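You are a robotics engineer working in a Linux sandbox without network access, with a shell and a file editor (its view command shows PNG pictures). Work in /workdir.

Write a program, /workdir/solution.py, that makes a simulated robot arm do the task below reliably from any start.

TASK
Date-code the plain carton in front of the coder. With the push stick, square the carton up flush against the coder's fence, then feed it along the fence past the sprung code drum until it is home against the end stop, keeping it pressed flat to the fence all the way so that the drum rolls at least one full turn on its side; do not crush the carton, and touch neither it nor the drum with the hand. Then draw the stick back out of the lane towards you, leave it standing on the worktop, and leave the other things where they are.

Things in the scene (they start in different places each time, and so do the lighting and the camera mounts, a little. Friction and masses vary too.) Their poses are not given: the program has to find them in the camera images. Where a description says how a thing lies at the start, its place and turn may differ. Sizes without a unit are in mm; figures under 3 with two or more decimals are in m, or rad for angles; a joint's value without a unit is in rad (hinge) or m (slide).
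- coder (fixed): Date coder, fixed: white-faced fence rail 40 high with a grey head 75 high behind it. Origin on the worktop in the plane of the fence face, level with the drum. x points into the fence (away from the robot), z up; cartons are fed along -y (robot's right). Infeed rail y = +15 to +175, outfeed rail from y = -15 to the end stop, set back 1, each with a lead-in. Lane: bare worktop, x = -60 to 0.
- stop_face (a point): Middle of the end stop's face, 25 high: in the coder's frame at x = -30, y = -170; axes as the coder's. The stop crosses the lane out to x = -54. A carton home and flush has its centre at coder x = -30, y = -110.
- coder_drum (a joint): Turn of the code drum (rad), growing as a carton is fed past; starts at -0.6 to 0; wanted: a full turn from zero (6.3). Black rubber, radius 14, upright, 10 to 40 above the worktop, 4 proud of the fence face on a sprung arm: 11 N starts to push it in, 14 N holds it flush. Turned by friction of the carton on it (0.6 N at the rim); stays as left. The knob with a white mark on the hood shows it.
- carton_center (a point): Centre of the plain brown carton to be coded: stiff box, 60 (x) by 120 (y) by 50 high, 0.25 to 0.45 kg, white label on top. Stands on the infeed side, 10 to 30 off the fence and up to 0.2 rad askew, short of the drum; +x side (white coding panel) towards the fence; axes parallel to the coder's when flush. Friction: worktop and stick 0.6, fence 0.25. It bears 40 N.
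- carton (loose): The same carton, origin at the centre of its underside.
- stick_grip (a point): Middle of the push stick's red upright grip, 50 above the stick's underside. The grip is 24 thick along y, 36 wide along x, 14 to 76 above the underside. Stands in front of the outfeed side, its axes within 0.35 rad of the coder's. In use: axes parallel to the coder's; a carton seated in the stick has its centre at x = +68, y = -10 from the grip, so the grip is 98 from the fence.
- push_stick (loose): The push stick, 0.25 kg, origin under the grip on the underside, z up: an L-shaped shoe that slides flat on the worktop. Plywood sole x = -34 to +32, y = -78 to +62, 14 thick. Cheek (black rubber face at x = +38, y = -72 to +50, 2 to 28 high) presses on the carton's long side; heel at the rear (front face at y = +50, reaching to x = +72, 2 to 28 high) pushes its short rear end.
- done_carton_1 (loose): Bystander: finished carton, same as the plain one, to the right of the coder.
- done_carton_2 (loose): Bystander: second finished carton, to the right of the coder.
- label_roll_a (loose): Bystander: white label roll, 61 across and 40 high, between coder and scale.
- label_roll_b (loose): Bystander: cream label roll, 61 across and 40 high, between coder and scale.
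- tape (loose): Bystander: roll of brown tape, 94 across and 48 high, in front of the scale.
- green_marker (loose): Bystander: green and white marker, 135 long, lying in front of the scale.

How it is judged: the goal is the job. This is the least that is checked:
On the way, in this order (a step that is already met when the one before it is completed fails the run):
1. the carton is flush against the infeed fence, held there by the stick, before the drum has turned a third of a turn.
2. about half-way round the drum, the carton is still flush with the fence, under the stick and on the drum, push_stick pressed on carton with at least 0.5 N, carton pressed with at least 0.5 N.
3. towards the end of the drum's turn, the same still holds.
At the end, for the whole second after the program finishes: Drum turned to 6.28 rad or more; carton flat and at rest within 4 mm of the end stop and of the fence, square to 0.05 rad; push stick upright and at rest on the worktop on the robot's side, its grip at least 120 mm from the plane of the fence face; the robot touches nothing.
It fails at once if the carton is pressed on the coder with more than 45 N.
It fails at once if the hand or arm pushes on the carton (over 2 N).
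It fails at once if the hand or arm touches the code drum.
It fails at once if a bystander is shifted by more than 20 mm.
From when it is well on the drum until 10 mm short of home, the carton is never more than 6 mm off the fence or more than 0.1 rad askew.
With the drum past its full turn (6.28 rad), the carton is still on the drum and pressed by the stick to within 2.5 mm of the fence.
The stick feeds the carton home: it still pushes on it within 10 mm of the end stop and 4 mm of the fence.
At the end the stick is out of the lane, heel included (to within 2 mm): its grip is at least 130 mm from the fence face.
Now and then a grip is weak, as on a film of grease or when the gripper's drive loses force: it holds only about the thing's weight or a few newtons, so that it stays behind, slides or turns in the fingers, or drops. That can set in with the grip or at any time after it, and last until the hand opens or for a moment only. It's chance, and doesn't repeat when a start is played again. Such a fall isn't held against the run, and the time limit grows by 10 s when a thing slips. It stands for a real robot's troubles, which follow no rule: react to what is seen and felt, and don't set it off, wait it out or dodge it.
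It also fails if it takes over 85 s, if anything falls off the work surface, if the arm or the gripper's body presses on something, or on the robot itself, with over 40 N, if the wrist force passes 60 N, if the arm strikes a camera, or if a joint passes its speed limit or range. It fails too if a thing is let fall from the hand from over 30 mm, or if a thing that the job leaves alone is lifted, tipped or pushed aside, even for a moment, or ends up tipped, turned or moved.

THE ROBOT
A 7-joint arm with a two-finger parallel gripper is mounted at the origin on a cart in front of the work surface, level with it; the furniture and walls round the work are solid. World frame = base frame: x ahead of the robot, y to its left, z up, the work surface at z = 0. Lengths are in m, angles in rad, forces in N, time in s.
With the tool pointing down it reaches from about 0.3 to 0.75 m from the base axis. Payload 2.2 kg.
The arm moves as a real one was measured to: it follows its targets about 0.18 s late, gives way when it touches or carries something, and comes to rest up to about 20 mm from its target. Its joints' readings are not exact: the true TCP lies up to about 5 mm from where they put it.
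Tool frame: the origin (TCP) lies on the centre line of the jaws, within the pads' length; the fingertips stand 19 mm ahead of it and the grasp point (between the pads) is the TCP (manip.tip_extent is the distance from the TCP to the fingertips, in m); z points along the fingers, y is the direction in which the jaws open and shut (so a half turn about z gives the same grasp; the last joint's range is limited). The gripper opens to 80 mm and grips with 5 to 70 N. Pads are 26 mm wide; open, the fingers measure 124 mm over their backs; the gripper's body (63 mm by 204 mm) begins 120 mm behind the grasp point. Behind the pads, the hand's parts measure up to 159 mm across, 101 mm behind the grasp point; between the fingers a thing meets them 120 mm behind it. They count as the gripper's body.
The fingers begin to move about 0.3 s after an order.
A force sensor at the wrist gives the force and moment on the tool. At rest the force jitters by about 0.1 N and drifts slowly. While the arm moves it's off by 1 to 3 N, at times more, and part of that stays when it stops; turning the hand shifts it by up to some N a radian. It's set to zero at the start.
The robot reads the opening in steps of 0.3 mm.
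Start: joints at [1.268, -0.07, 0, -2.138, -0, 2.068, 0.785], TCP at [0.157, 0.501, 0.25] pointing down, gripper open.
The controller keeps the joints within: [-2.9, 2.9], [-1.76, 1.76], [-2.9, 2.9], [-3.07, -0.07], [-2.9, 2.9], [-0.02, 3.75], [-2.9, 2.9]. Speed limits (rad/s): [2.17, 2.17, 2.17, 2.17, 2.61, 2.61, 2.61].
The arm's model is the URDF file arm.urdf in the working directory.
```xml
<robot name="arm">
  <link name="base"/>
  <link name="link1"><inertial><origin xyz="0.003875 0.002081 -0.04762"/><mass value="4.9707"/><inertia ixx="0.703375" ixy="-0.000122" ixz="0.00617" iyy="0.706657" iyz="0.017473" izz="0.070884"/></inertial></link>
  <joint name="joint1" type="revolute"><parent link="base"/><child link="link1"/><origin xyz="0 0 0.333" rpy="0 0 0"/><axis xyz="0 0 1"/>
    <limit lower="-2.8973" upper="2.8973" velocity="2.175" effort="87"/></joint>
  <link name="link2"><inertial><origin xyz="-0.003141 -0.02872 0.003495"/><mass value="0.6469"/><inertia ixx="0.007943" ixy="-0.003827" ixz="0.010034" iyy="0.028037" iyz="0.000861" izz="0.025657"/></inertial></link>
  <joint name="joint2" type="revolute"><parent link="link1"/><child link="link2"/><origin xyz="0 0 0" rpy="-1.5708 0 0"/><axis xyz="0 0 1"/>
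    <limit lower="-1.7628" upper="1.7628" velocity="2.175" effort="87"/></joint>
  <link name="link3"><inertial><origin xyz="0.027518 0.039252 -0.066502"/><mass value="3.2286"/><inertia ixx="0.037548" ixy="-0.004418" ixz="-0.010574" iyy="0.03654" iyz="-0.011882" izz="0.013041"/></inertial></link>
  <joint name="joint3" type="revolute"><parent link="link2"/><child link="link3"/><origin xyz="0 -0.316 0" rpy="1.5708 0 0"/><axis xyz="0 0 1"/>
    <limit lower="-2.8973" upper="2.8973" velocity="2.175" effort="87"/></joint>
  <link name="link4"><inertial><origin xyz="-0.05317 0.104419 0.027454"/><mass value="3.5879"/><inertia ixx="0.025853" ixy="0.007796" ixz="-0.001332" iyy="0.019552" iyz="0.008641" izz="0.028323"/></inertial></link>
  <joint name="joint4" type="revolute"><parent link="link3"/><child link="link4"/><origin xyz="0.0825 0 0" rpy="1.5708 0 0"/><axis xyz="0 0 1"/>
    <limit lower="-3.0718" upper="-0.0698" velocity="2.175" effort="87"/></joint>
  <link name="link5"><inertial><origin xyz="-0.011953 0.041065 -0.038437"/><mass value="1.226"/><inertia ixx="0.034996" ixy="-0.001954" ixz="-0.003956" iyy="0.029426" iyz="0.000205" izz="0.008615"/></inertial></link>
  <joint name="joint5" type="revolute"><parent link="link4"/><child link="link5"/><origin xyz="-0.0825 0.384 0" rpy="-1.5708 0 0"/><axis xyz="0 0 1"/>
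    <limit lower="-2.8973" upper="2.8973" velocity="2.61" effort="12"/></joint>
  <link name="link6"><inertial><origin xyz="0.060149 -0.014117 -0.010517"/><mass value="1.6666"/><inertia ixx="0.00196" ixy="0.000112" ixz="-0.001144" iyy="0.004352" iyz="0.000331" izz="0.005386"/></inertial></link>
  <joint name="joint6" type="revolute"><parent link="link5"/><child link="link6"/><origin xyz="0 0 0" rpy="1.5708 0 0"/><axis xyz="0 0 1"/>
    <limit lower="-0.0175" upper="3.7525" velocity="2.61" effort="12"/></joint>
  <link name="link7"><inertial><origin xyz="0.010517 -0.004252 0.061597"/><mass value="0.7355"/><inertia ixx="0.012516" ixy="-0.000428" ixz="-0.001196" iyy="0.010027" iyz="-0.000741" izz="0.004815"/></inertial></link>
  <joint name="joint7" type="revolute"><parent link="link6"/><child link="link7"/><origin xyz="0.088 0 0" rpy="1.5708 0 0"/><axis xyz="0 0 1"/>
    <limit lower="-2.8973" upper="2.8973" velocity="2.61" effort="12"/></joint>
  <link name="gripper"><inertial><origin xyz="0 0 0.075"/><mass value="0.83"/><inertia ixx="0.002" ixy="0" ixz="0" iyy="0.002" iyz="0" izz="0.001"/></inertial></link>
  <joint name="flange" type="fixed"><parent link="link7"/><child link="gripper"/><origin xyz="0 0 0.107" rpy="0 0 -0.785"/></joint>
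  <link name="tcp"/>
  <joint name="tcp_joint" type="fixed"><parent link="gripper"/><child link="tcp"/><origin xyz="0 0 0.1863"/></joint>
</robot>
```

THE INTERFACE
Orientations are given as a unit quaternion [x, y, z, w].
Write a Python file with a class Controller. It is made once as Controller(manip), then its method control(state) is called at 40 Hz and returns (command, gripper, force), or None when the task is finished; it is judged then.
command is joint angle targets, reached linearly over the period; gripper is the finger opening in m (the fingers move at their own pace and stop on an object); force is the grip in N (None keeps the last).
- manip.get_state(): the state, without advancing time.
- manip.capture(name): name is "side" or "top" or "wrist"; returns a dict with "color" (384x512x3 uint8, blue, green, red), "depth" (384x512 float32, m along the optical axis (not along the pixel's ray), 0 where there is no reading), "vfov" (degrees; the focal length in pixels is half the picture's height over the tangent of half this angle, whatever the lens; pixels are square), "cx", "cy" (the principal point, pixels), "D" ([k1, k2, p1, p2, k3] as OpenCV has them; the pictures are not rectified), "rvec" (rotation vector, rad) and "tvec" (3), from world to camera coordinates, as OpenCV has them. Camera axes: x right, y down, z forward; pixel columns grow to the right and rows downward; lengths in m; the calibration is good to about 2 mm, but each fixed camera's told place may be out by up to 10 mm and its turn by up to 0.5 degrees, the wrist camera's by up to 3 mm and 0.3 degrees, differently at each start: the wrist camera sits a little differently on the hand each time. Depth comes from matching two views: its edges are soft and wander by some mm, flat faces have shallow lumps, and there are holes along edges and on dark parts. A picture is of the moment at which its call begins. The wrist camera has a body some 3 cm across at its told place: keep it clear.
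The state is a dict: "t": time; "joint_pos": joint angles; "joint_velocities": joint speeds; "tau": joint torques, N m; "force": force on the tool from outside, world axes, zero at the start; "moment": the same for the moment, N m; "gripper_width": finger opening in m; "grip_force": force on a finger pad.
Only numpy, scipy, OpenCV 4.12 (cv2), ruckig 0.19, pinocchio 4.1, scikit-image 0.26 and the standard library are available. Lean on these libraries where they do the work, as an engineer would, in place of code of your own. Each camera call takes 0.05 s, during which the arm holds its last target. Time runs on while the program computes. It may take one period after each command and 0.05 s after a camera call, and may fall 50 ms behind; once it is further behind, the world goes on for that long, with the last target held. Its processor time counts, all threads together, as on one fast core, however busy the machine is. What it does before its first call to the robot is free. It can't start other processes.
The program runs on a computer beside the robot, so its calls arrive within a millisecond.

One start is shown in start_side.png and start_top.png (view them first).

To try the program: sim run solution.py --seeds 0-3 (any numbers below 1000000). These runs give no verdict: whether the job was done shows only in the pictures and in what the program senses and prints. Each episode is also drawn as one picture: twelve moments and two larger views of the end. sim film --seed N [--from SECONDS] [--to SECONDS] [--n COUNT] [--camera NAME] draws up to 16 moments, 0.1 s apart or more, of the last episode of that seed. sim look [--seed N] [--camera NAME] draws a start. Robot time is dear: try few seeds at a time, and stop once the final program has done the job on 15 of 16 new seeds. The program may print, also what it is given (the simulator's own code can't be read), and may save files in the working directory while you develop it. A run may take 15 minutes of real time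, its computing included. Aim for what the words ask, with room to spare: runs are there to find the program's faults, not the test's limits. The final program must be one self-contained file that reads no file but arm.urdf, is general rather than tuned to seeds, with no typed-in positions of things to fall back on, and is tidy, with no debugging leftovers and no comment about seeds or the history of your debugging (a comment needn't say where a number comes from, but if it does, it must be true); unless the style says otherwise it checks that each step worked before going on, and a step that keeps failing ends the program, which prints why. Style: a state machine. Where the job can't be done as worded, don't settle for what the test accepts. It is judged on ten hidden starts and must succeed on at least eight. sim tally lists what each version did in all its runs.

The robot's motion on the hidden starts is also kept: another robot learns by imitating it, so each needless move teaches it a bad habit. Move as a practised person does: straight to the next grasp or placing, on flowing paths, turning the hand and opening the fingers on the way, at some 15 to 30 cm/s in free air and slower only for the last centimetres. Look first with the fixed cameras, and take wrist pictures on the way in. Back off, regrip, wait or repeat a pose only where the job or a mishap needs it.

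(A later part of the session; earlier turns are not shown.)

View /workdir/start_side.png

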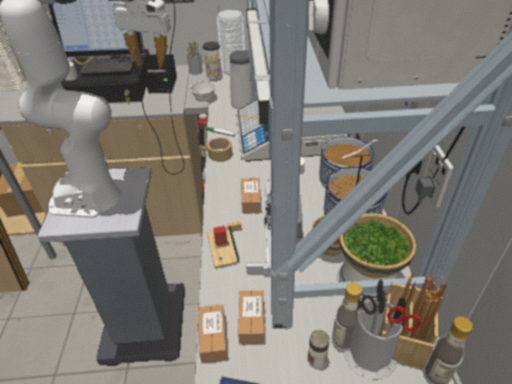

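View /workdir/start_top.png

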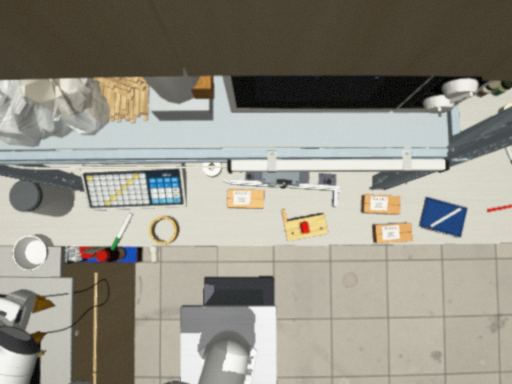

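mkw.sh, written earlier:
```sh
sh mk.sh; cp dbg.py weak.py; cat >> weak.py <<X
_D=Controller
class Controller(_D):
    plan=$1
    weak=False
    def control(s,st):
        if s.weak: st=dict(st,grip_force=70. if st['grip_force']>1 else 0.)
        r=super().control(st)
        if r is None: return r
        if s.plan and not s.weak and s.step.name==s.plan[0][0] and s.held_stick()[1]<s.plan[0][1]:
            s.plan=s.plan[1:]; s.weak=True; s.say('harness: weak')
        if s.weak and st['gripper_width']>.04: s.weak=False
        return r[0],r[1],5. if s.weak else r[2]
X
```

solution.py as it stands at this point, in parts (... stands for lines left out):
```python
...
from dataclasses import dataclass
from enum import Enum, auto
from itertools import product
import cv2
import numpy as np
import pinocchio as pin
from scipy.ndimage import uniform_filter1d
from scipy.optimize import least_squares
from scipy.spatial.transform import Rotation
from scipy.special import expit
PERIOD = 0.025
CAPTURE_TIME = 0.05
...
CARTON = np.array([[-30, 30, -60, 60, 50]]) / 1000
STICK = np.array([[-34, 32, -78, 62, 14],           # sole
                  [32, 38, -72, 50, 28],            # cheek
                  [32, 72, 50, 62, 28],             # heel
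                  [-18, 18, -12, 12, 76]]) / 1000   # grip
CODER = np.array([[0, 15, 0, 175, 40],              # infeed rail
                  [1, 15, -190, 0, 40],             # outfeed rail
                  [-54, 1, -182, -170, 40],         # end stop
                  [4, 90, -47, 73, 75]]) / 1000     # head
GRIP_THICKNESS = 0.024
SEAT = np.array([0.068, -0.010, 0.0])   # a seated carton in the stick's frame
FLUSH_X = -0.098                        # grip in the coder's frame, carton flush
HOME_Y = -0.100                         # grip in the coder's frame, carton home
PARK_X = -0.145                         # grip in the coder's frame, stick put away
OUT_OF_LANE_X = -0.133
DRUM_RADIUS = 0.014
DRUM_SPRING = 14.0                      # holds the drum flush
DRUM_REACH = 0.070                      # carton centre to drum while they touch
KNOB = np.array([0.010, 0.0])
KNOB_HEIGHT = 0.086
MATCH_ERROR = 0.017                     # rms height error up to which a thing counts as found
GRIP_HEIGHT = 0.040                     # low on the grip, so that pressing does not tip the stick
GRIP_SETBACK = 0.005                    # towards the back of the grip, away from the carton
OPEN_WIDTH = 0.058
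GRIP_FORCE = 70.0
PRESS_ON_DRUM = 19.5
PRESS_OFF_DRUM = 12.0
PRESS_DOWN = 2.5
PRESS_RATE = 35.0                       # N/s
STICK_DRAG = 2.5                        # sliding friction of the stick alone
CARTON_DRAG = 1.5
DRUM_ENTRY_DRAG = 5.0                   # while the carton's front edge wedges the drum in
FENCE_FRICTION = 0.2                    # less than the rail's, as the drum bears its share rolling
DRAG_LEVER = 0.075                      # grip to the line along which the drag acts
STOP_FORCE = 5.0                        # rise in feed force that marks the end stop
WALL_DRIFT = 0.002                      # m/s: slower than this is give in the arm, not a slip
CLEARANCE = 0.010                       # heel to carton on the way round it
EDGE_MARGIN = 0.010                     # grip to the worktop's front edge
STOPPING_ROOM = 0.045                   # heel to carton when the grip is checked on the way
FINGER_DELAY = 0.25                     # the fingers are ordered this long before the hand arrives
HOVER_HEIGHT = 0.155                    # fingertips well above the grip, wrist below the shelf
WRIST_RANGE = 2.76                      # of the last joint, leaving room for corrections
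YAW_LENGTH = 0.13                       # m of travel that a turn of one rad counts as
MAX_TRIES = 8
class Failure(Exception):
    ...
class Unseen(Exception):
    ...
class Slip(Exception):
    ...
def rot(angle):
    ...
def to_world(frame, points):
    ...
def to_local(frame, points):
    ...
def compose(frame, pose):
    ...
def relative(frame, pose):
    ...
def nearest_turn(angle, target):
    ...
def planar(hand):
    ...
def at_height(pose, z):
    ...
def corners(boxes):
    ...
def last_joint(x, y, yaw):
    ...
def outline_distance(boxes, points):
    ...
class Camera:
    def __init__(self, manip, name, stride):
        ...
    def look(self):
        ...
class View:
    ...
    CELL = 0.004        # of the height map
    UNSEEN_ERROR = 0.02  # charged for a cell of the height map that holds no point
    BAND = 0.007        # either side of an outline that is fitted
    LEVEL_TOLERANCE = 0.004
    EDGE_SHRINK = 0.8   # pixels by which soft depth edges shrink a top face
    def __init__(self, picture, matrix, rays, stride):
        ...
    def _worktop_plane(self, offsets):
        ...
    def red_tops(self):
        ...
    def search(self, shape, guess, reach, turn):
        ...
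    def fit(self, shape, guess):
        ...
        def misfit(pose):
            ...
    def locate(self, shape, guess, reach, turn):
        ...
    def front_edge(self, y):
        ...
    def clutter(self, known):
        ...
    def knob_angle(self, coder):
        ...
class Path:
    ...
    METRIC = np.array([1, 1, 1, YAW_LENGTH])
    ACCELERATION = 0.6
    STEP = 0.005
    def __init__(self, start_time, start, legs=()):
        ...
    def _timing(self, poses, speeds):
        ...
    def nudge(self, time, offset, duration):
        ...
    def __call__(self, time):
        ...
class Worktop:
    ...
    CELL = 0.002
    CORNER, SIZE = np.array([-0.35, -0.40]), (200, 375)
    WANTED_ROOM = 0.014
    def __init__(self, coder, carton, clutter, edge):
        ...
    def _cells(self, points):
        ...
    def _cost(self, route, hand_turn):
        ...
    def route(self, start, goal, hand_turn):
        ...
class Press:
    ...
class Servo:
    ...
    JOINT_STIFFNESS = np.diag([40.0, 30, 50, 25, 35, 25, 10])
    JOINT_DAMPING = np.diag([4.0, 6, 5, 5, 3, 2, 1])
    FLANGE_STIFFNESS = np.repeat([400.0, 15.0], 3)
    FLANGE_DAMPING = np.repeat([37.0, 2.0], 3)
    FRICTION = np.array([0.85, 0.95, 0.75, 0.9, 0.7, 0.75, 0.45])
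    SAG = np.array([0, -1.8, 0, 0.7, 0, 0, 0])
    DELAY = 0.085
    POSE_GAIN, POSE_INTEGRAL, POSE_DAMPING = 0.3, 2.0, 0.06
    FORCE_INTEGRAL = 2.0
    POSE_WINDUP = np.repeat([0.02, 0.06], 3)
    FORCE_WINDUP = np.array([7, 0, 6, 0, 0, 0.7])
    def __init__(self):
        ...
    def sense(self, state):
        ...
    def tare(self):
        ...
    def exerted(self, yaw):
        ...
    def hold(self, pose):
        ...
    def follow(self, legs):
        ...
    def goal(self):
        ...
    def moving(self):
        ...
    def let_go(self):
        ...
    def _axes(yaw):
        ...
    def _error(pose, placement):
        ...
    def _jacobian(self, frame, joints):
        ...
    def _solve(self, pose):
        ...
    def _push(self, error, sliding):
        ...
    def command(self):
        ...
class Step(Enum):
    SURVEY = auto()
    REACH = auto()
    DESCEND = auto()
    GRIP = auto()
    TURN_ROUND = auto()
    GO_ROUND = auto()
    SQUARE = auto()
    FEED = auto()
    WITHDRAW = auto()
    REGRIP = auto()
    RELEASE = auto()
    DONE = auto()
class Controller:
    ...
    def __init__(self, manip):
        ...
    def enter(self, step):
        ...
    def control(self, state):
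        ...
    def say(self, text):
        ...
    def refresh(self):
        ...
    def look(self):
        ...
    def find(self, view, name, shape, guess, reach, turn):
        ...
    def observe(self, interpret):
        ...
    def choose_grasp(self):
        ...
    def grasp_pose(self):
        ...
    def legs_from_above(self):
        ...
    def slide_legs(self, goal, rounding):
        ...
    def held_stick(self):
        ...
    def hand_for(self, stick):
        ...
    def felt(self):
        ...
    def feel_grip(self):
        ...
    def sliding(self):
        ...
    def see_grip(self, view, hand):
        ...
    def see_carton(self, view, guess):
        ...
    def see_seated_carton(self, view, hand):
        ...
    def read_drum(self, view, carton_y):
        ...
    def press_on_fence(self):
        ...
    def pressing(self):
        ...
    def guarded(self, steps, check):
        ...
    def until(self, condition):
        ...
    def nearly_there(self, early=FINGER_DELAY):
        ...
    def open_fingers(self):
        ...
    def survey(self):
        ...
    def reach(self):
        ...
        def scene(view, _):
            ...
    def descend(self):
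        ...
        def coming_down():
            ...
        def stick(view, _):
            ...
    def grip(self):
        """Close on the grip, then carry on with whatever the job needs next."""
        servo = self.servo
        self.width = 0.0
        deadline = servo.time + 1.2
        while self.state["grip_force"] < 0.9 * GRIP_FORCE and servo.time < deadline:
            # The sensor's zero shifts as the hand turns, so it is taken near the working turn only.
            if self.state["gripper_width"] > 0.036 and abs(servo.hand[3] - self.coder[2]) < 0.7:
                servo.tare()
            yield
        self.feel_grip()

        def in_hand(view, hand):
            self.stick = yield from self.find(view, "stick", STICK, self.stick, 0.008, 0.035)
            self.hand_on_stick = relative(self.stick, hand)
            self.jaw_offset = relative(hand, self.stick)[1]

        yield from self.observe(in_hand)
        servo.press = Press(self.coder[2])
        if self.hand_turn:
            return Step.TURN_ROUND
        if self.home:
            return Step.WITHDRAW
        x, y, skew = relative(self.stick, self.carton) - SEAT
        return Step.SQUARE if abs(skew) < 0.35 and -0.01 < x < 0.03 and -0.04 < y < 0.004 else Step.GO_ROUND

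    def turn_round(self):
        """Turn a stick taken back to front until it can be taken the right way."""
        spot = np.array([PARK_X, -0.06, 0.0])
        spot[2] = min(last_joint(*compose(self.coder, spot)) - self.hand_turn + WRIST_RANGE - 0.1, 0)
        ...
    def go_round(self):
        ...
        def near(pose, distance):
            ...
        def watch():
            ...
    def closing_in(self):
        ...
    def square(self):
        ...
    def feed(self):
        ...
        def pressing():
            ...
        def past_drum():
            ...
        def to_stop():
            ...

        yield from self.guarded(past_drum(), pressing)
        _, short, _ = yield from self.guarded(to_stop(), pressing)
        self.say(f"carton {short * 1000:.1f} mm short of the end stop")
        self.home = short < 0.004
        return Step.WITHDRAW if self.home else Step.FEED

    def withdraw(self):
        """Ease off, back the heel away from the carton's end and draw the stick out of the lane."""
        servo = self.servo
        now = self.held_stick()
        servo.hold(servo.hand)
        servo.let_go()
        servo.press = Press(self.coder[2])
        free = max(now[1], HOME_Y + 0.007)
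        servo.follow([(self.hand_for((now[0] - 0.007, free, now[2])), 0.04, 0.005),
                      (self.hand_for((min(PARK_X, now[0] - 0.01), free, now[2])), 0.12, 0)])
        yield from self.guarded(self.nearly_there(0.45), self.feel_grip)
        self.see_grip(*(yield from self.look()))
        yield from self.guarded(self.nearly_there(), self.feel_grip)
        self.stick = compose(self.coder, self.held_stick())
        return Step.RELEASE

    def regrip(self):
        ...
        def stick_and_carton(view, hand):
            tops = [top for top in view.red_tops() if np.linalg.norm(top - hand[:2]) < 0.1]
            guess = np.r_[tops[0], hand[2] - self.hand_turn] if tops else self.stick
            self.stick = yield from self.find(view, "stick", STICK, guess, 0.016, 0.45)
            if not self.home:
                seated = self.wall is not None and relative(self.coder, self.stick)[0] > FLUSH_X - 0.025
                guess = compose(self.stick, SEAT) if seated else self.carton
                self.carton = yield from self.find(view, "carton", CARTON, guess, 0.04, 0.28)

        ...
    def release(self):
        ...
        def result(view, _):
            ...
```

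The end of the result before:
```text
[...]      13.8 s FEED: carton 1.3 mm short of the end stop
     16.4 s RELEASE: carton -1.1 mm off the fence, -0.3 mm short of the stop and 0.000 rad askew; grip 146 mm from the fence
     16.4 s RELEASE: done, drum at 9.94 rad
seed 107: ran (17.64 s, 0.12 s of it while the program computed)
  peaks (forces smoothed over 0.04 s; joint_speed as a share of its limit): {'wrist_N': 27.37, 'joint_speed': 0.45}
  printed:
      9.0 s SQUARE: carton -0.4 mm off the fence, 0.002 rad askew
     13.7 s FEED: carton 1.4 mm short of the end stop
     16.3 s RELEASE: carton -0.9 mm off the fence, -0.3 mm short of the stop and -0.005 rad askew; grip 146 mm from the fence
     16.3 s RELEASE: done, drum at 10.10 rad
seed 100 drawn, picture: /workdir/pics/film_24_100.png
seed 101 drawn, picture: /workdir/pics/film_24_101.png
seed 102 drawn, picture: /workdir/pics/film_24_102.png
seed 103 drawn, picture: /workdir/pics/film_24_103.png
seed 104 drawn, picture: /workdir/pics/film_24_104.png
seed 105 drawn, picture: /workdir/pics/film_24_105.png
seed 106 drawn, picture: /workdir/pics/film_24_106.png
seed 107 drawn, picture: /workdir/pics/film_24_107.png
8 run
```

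```bash
cd /workdir; sim run solution.py --seeds 108-115 | grep -v 'drawn'; for s in $(seq 100 115); do sim look --seed $s --camera top | tail -1; done > d/looks.txt; python3 - <<'E'
import cv2,re,glob,numpy as np
I=[]
for i,l in enumerate(open('d/looks.txt')):
    s=100+i;a=cv2.resize(cv2.imread(re.search(r'/\S+png',l).group()),(600,450));f=cv2.imread(glob.glob(f'pics/film_*_{s}.png')[-1]);b=f[675:,600:];w=f[675:,:600]
    r=np.hstack([np.vstack([a[180:305,60:560],b[180:305,60:560]]),cv2.resize(w[:300],(500,250))]);cv2.putText(r,str(s),(3,18),0,.6,(0,0,255),2);I.append(r)
cv2.imwrite('d/a.png',np.vstack([np.hstack(I[i:i+2]) for i in range(0,16,2)]))
E
```

View /workdir/d/a.png

```text
seed 108: ran (18.07 s, 0.12 s of it while the program computed)
  peaks (forces smoothed over 0.04 s; joint_speed as a share of its limit): {'wrist_N': 24.61, 'joint_speed': 0.45}
  printed:
      8.9 s SQUARE: carton -0.5 mm off the fence, -0.002 rad askew
     14.1 s FEED: carton 1.0 mm short of the end stop
     16.8 s RELEASE: carton -0.9 mm off the fence, -0.1 mm short of the stop and -0.004 rad askew; grip 146 mm from the fence
     16.8 s RELEASE: done, drum at 9.93 rad
seed 109: ran (17.59 s, 0.12 s of it while the program computed)
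  peaks (forces smoothed over 0.04 s; joint_speed as a share of its limit): {'wrist_N': 25.37, 'joint_speed': 0.44}
  printed:
      8.7 s SQUARE: carton -0.3 mm off the fence, -0.004 rad askew
     13.7 s FEED: carton 1.0 mm short of the end stop
     16.3 s RELEASE: carton -0.9 mm off the fence, -0.2 mm short of the stop and 0.003 rad askew; grip 148 mm from the fence
     16.3 s RELEASE: done, drum at 9.92 rad
seed 110: ran (17.66 s, 0.11 s of it while the program computed)
  peaks (forces smoothed over 0.04 s; joint_speed as a share of its limit): {'wrist_N': 25.75, 'joint_speed': 0.33}
  printed:
      8.6 s SQUARE: carton -0.2 mm off the fence, 0.001 rad askew
     13.7 s FEED: carton 1.2 mm short of the end stop
     16.4 s RELEASE: carton -0.7 mm off the fence, -0.4 mm short of the stop and 0.000 rad askew; grip 146 mm from the fence
     16.4 s RELEASE: done, drum at 9.76 rad
seed 111: ran (17.68 s, 0.13 s of it while the program computed)
  peaks (forces smoothed over 0.04 s; joint_speed as a share of its limit): {'wrist_N': 26.45, 'joint_speed': 0.49}
  printed:
      8.9 s SQUARE: carton -0.5 mm off the fence, 0.000 rad askew
     13.8 s FEED: carton 1.4 mm short of the end stop
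     16.4 s RELEASE: carton -0.9 mm off the fence, -0.4 mm short of the stop and 0.001 rad askew; grip 146 mm from the fence
     16.4 s RELEASE: done, drum at 9.61 rad
seed 112: ran (17.81 s, 0.11 s of it while the program computed)
  peaks (forces smoothed over 0.04 s; joint_speed as a share of its limit): {'wrist_N': 25.61, 'joint_speed': 0.34}
  printed:
      8.8 s SQUARE: carton -0.3 mm off the fence, -0.002 rad askew
     13.9 s FEED: carton 1.1 mm short of the end stop
     16.5 s RELEASE: carton -0.9 mm off the fence, -0.4 mm short of the stop and -0.002 rad askew; grip 147 mm from the fence
     16.5 s RELEASE: done, drum at 10.01 rad
seed 113: ran (7.48 s, 0.11 s of it while the program computed)
  peaks (forces smoothed over 0.04 s; joint_speed as a share of its limit): {'wrist_N': 3.55, 'joint_speed': 0.35}
  printed:
      5.3 s GO_ROUND: slip: the fingers hold with 29 N at 22 mm
      6.2 s REGRIP: FAILED: the wrist camera does not find the carton
seed 114: ran (24.99 s, 0.12 s of it while the program computed)
  peaks (forces smoothed over 0.04 s; joint_speed as a share of its limit): {'wrist_N': 26.65, 'joint_speed': 0.75}
  printed:
     16.1 s SQUARE: carton -0.8 mm off the fence, -0.005 rad askew
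     21.1 s FEED: carton 1.4 mm short of the end stop
     23.7 s RELEASE: carton -1.2 mm off the fence, -0.4 mm short of the stop and -0.002 rad askew; grip 146 mm from the fence
     23.7 s RELEASE: done, drum at 9.79 rad
seed 115: ran (17.92 s, 0.1 s of it while the program computed)
  peaks (forces smoothed over 0.04 s; joint_speed as a share of its limit): {'wrist_N': 25.06, 'joint_speed': 0.36}
  printed:
      9.1 s SQUARE: carton -0.1 mm off the fence, 0.002 rad askew
     14.0 s FEED: carton 1.7 mm short of the end stop
     16.6 s RELEASE: carton -1.1 mm off the fence, -0.6 mm short of the stop and -0.001 rad askew; grip 147 mm from the fence
     16.6 s RELEASE: done, drum at 9.93 rad
8 run
```

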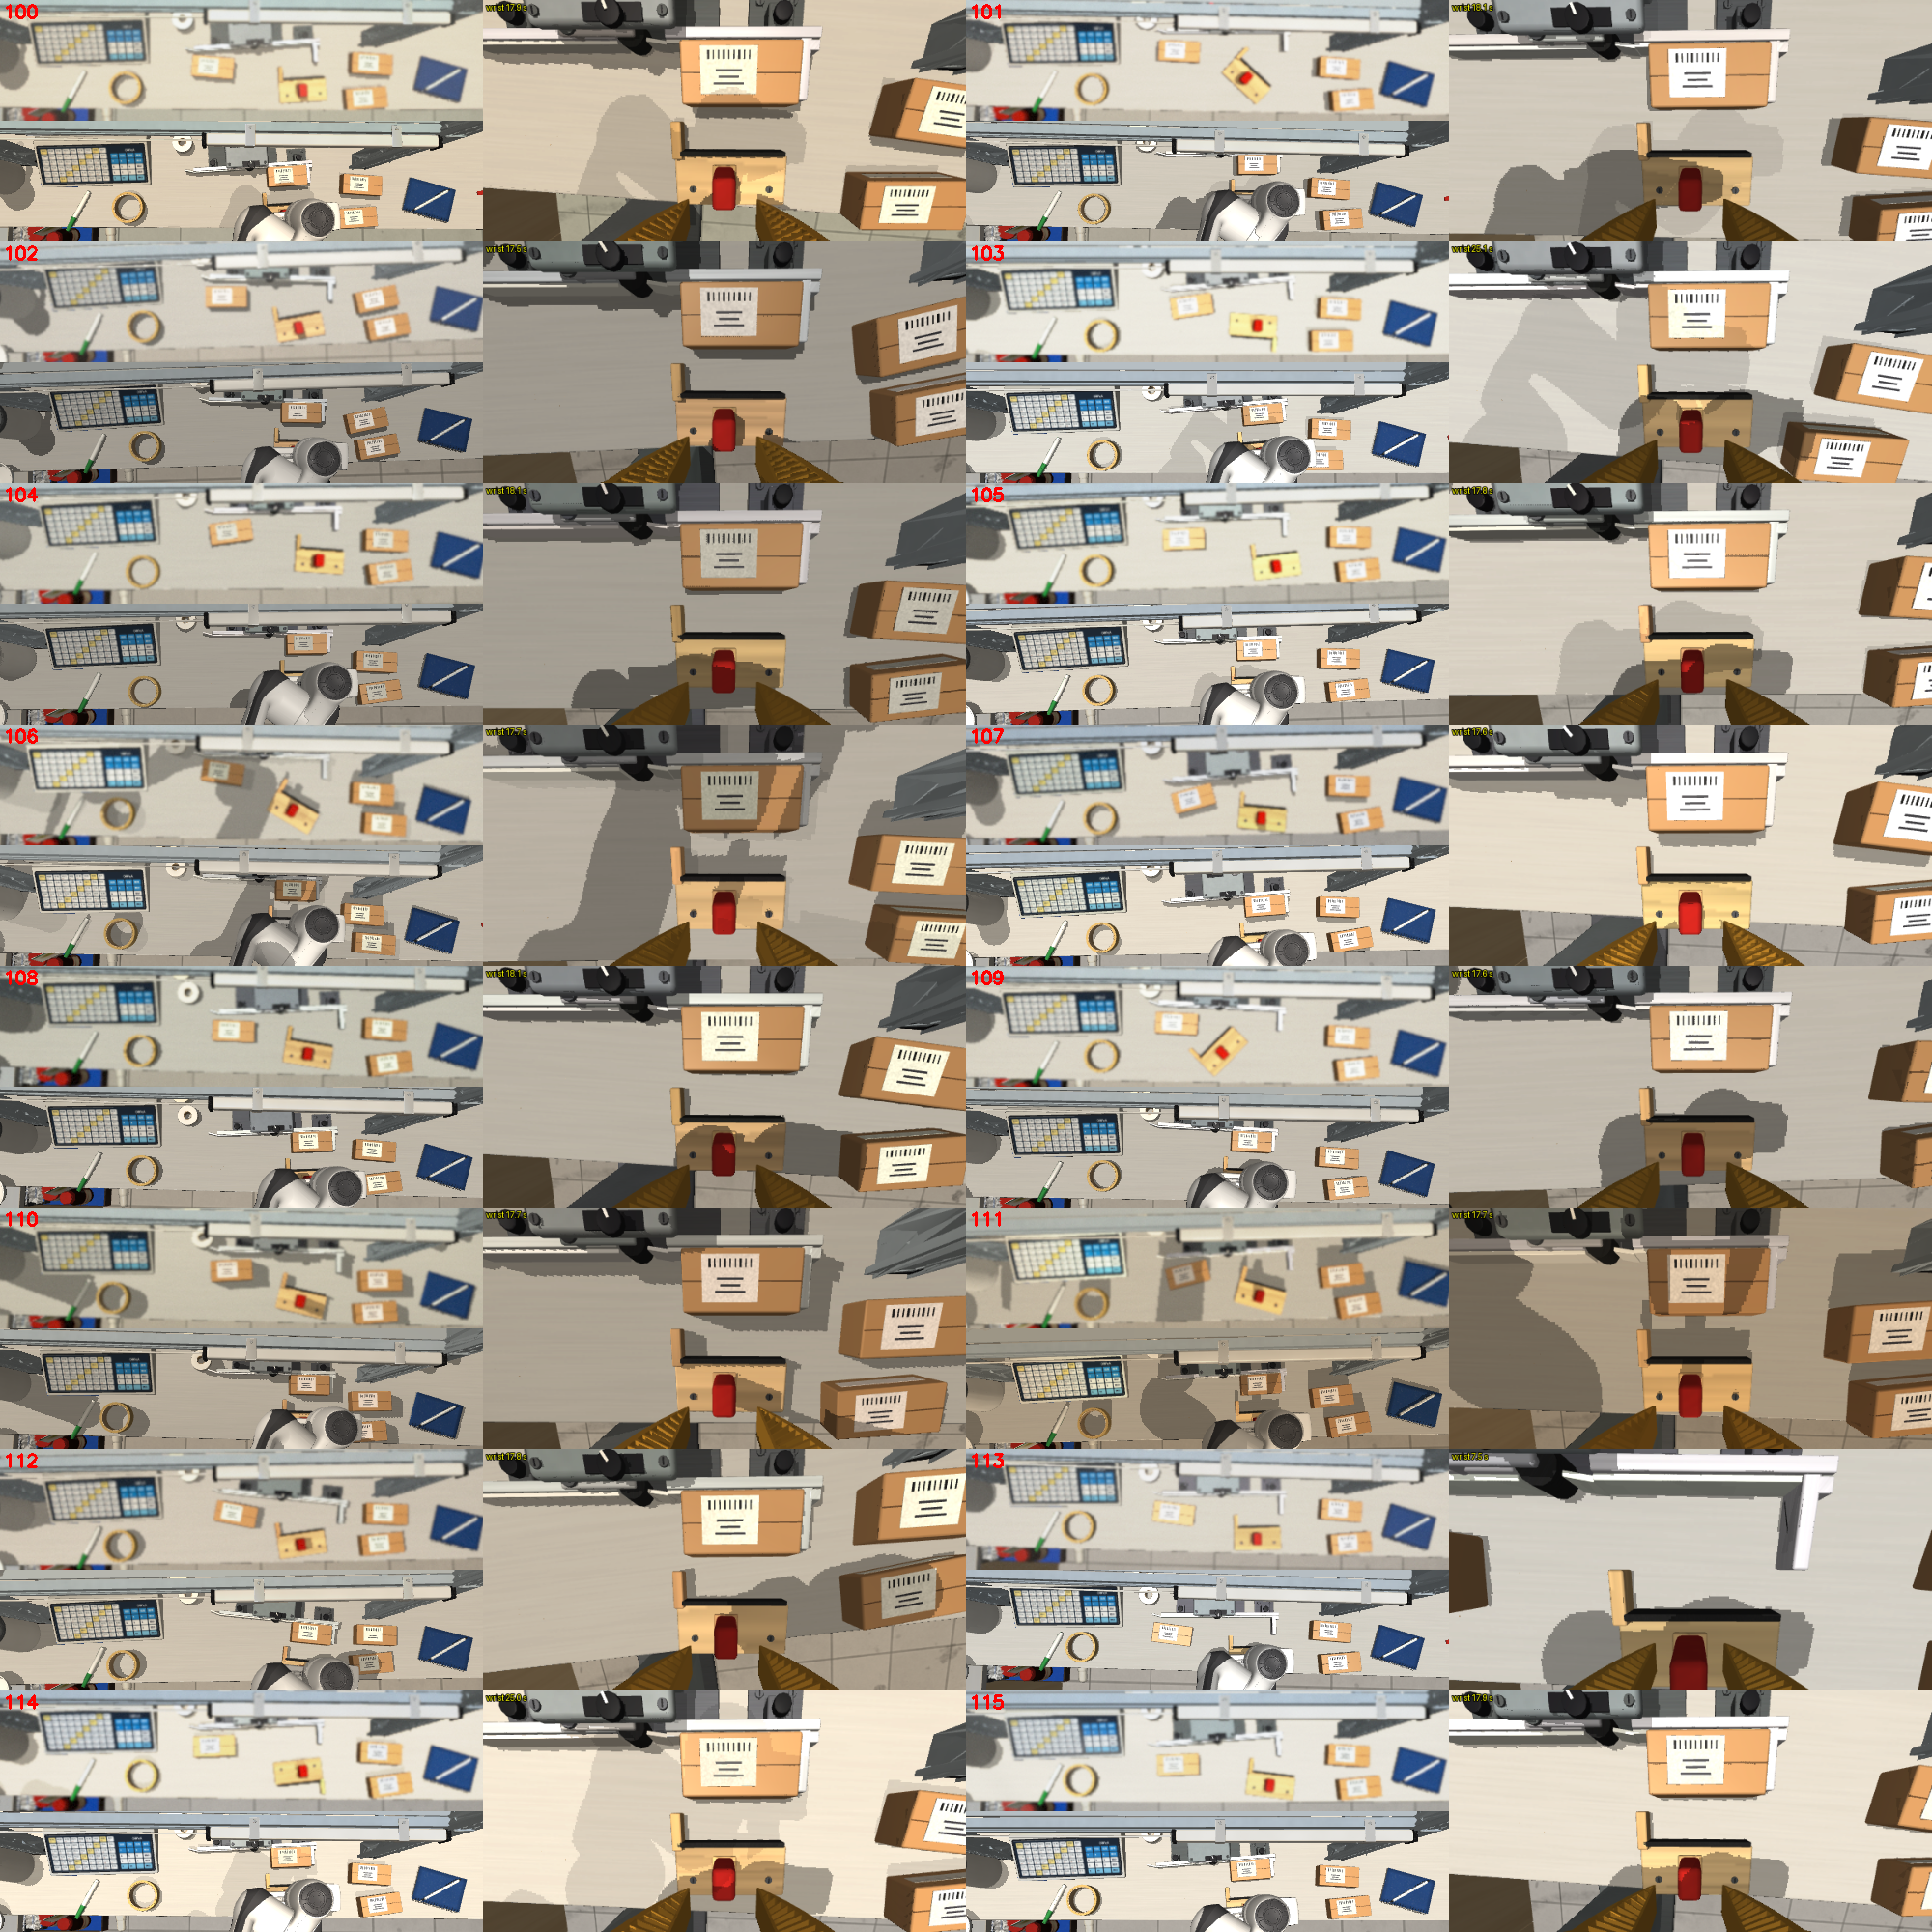

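```bash
cd /workdir; python3 - <<'E'
import pickle,numpy as np
from solution import *
log,im=pickle.load(open('d/r_5155_2259.pkl','rb'));C=log[-1]['coder'];print('seed 11',C,compose(C,log[-1]['stick']))
s=open('/workdir/solution.py').read()
def rep(a,b):
    global s
    assert s.count(a)==1,(s.count(a),a)
    s=s.replace(a,b)
rep("""            if not self.home:
                seated = self.wall is not None and relative(self.coder, self.stick)[0] > FLUSH_X - 0.025
                guess = compose(self.stick, SEAT) if seated else self.carton
                self.carton = yield from self.find(view, "carton", CARTON, guess, 0.04, 0.28)
""","""            if self.home:
                return
            stick = relative(self.coder, self.stick)
            seated = self.wall is not None and stick[0] > FLUSH_X - 0.025
            # A carton that the stick has not come up to yet is out of view, and has not moved.
            if seated or relative(self.coder, self.carton)[1] - stick[1] < 0.06:
                guess = compose(self.stick, SEAT) if seated else self.carton
                self.carton = yield from self.find(view, "carton", CARTON, guess, 0.04, 0.28)
""")
rep('''    def withdraw(self):''','''    def parking_place(self, from_y):
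        """The nearest place out of the lane at which the stick stands well on the worktop."""
        def cost(place):
            overhang = self.edge - STICK[0, 0] - compose(self.coder, np.r_[place, 0])[0]
            return 15 * max(overhang - 0.008, 0) + 3 * (place[0] - PARK_X) + place[1]

        return min(product(np.linspace(PARK_X, OUT_OF_LANE_X - 0.005, 4), from_y + np.linspace(0, 0.12, 7)), key=cost)

    def withdraw(self):''')
rep("(self.hand_for((min(PARK_X, now[0] - 0.01), free, now[2])), 0.12, 0)])","(self.hand_for((*self.parking_place(free), 0)), 0.12, 0)])")
open('/workdir/solution.py','w').write(s)
E
sed -i "s/if s.weak: st=dict/if s.weak and $(echo 's.mask'): st=dict/; s/^    weak=False/    weak=False; mask=\$2/" mkw.sh; sh mkw.sh "[('GO_ROUND',1),('WITHDRAW',1)]" False; sim run weak.py --seeds 11,14,113 | grep -v drawn; python3 - <<'E'
import glob,os,pickle,numpy as np
from solution import *
for fn in sorted(glob.glob('d/r_*'),key=os.path.getmtime)[-3:]:
    log,im=pickle.load(open(fn,'rb'));C=log[-1]['coder'];G=[l for l in log if l['step']=='GO_ROUND']
    print(fn,C.round(3),'park',compose(C,log[-1]['stick']).round(3),log[-1]['stick'].round(3),'min x',min(compose(C,l['stick'])[0] for l in G).round(3),'z',np.round([min(l['hand'][2] for l in G),max(l['hand'][2] for l in G)],4))
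E
```

```text
seed 11 [ 0.51559442 -0.22594947 -0.11817561] [ 0.3602348  -0.30187815 -0.1170875 ]
seed 11: ran (21.82 s, 0.09 s of it while the program computed)
  peaks (forces smoothed over 0.04 s; joint_speed as a share of its limit): {'wrist_N': 25.51, 'joint_speed': 0.35}
  printed:
      5.2 s GO_ROUND: harness: weak
      5.2 s GO_ROUND: slip: the fingers hold with 5 N at 24 mm
     10.4 s SQUARE: carton -0.4 mm off the fence, -0.003 rad askew
     15.6 s FEED: carton 1.2 mm short of the end stop
     15.6 s WITHDRAW: harness: weak
     15.7 s WITHDRAW: slip: the fingers hold with 5 N at 24 mm
     20.5 s RELEASE: carton -1.0 mm off the fence, 0.5 mm short of the stop and 0.003 rad askew; grip 139 mm from the fence
     20.5 s RELEASE: done, drum at 9.85 rad
    d/r_5154_2256.pkl
seed 14: ran (21.08 s, 0.11 s of it while the program computed)
  peaks (forces smoothed over 0.04 s; joint_speed as a share of its limit): {'wrist_N': 25.61, 'joint_speed': 0.52}
  printed:
      5.2 s GO_ROUND: harness: weak
      5.2 s GO_ROUND: slip: the fingers hold with 5 N at 24 mm
     10.5 s SQUARE: carton -0.6 mm off the fence, -0.000 rad askew
     15.4 s FEED: carton 1.5 mm short of the end stop
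     15.4 s WITHDRAW: harness: weak
     15.5 s WITHDRAW: slip: the fingers hold with 5 N at 24 mm
     19.8 s RELEASE: carton -1.2 mm off the fence, 0.2 mm short of the stop and 0.001 rad askew; grip 146 mm from the fence
     19.8 s RELEASE: done, drum at 9.67 rad
    d/r_5221_2167.pkl
seed 113: ran (21.42 s, 0.09 s of it while the program computed)
  peaks (forces smoothed over 0.04 s; joint_speed as a share of its limit): {'wrist_N': 25.46, 'joint_speed': 0.35}
  printed:
      5.2 s GO_ROUND: harness: weak
      5.2 s GO_ROUND: slip: the fingers hold with 5 N at 24 mm
     10.6 s SQUARE: carton -0.7 mm off the fence, -0.004 rad askew
     15.8 s FEED: carton 1.5 mm short of the end stop
     15.8 s WITHDRAW: harness: weak
     15.8 s WITHDRAW: slip: the fingers hold with 5 N at 24 mm
     20.1 s RELEASE: carton -1.3 mm off the fence, 0.5 mm short of the stop and -0.001 rad askew; grip 140 mm from the fence
     20.1 s RELEASE: done, drum at 10.08 rad
    d/r_5216_1583.pkl
3 run
d/r_5216_1583.pkl [ 0.522 -0.158  0.024] park [ 0.386 -0.255  0.027] [-0.138 -0.093  0.002] min x 0.36 z [0.0407 0.0414]
d/r_5221_2167.pkl [ 0.522 -0.217  0.083] park [ 0.385 -0.322  0.086] [-0.146 -0.093  0.003] min x 0.359 z [0.0401 0.0408]
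d/r_5154_2256.pkl [ 0.515 -0.226 -0.118] park [ 0.379 -0.202 -0.118] [-0.138  0.007 -0.   ] min x 0.35 z [0.0388 0.0396]
```

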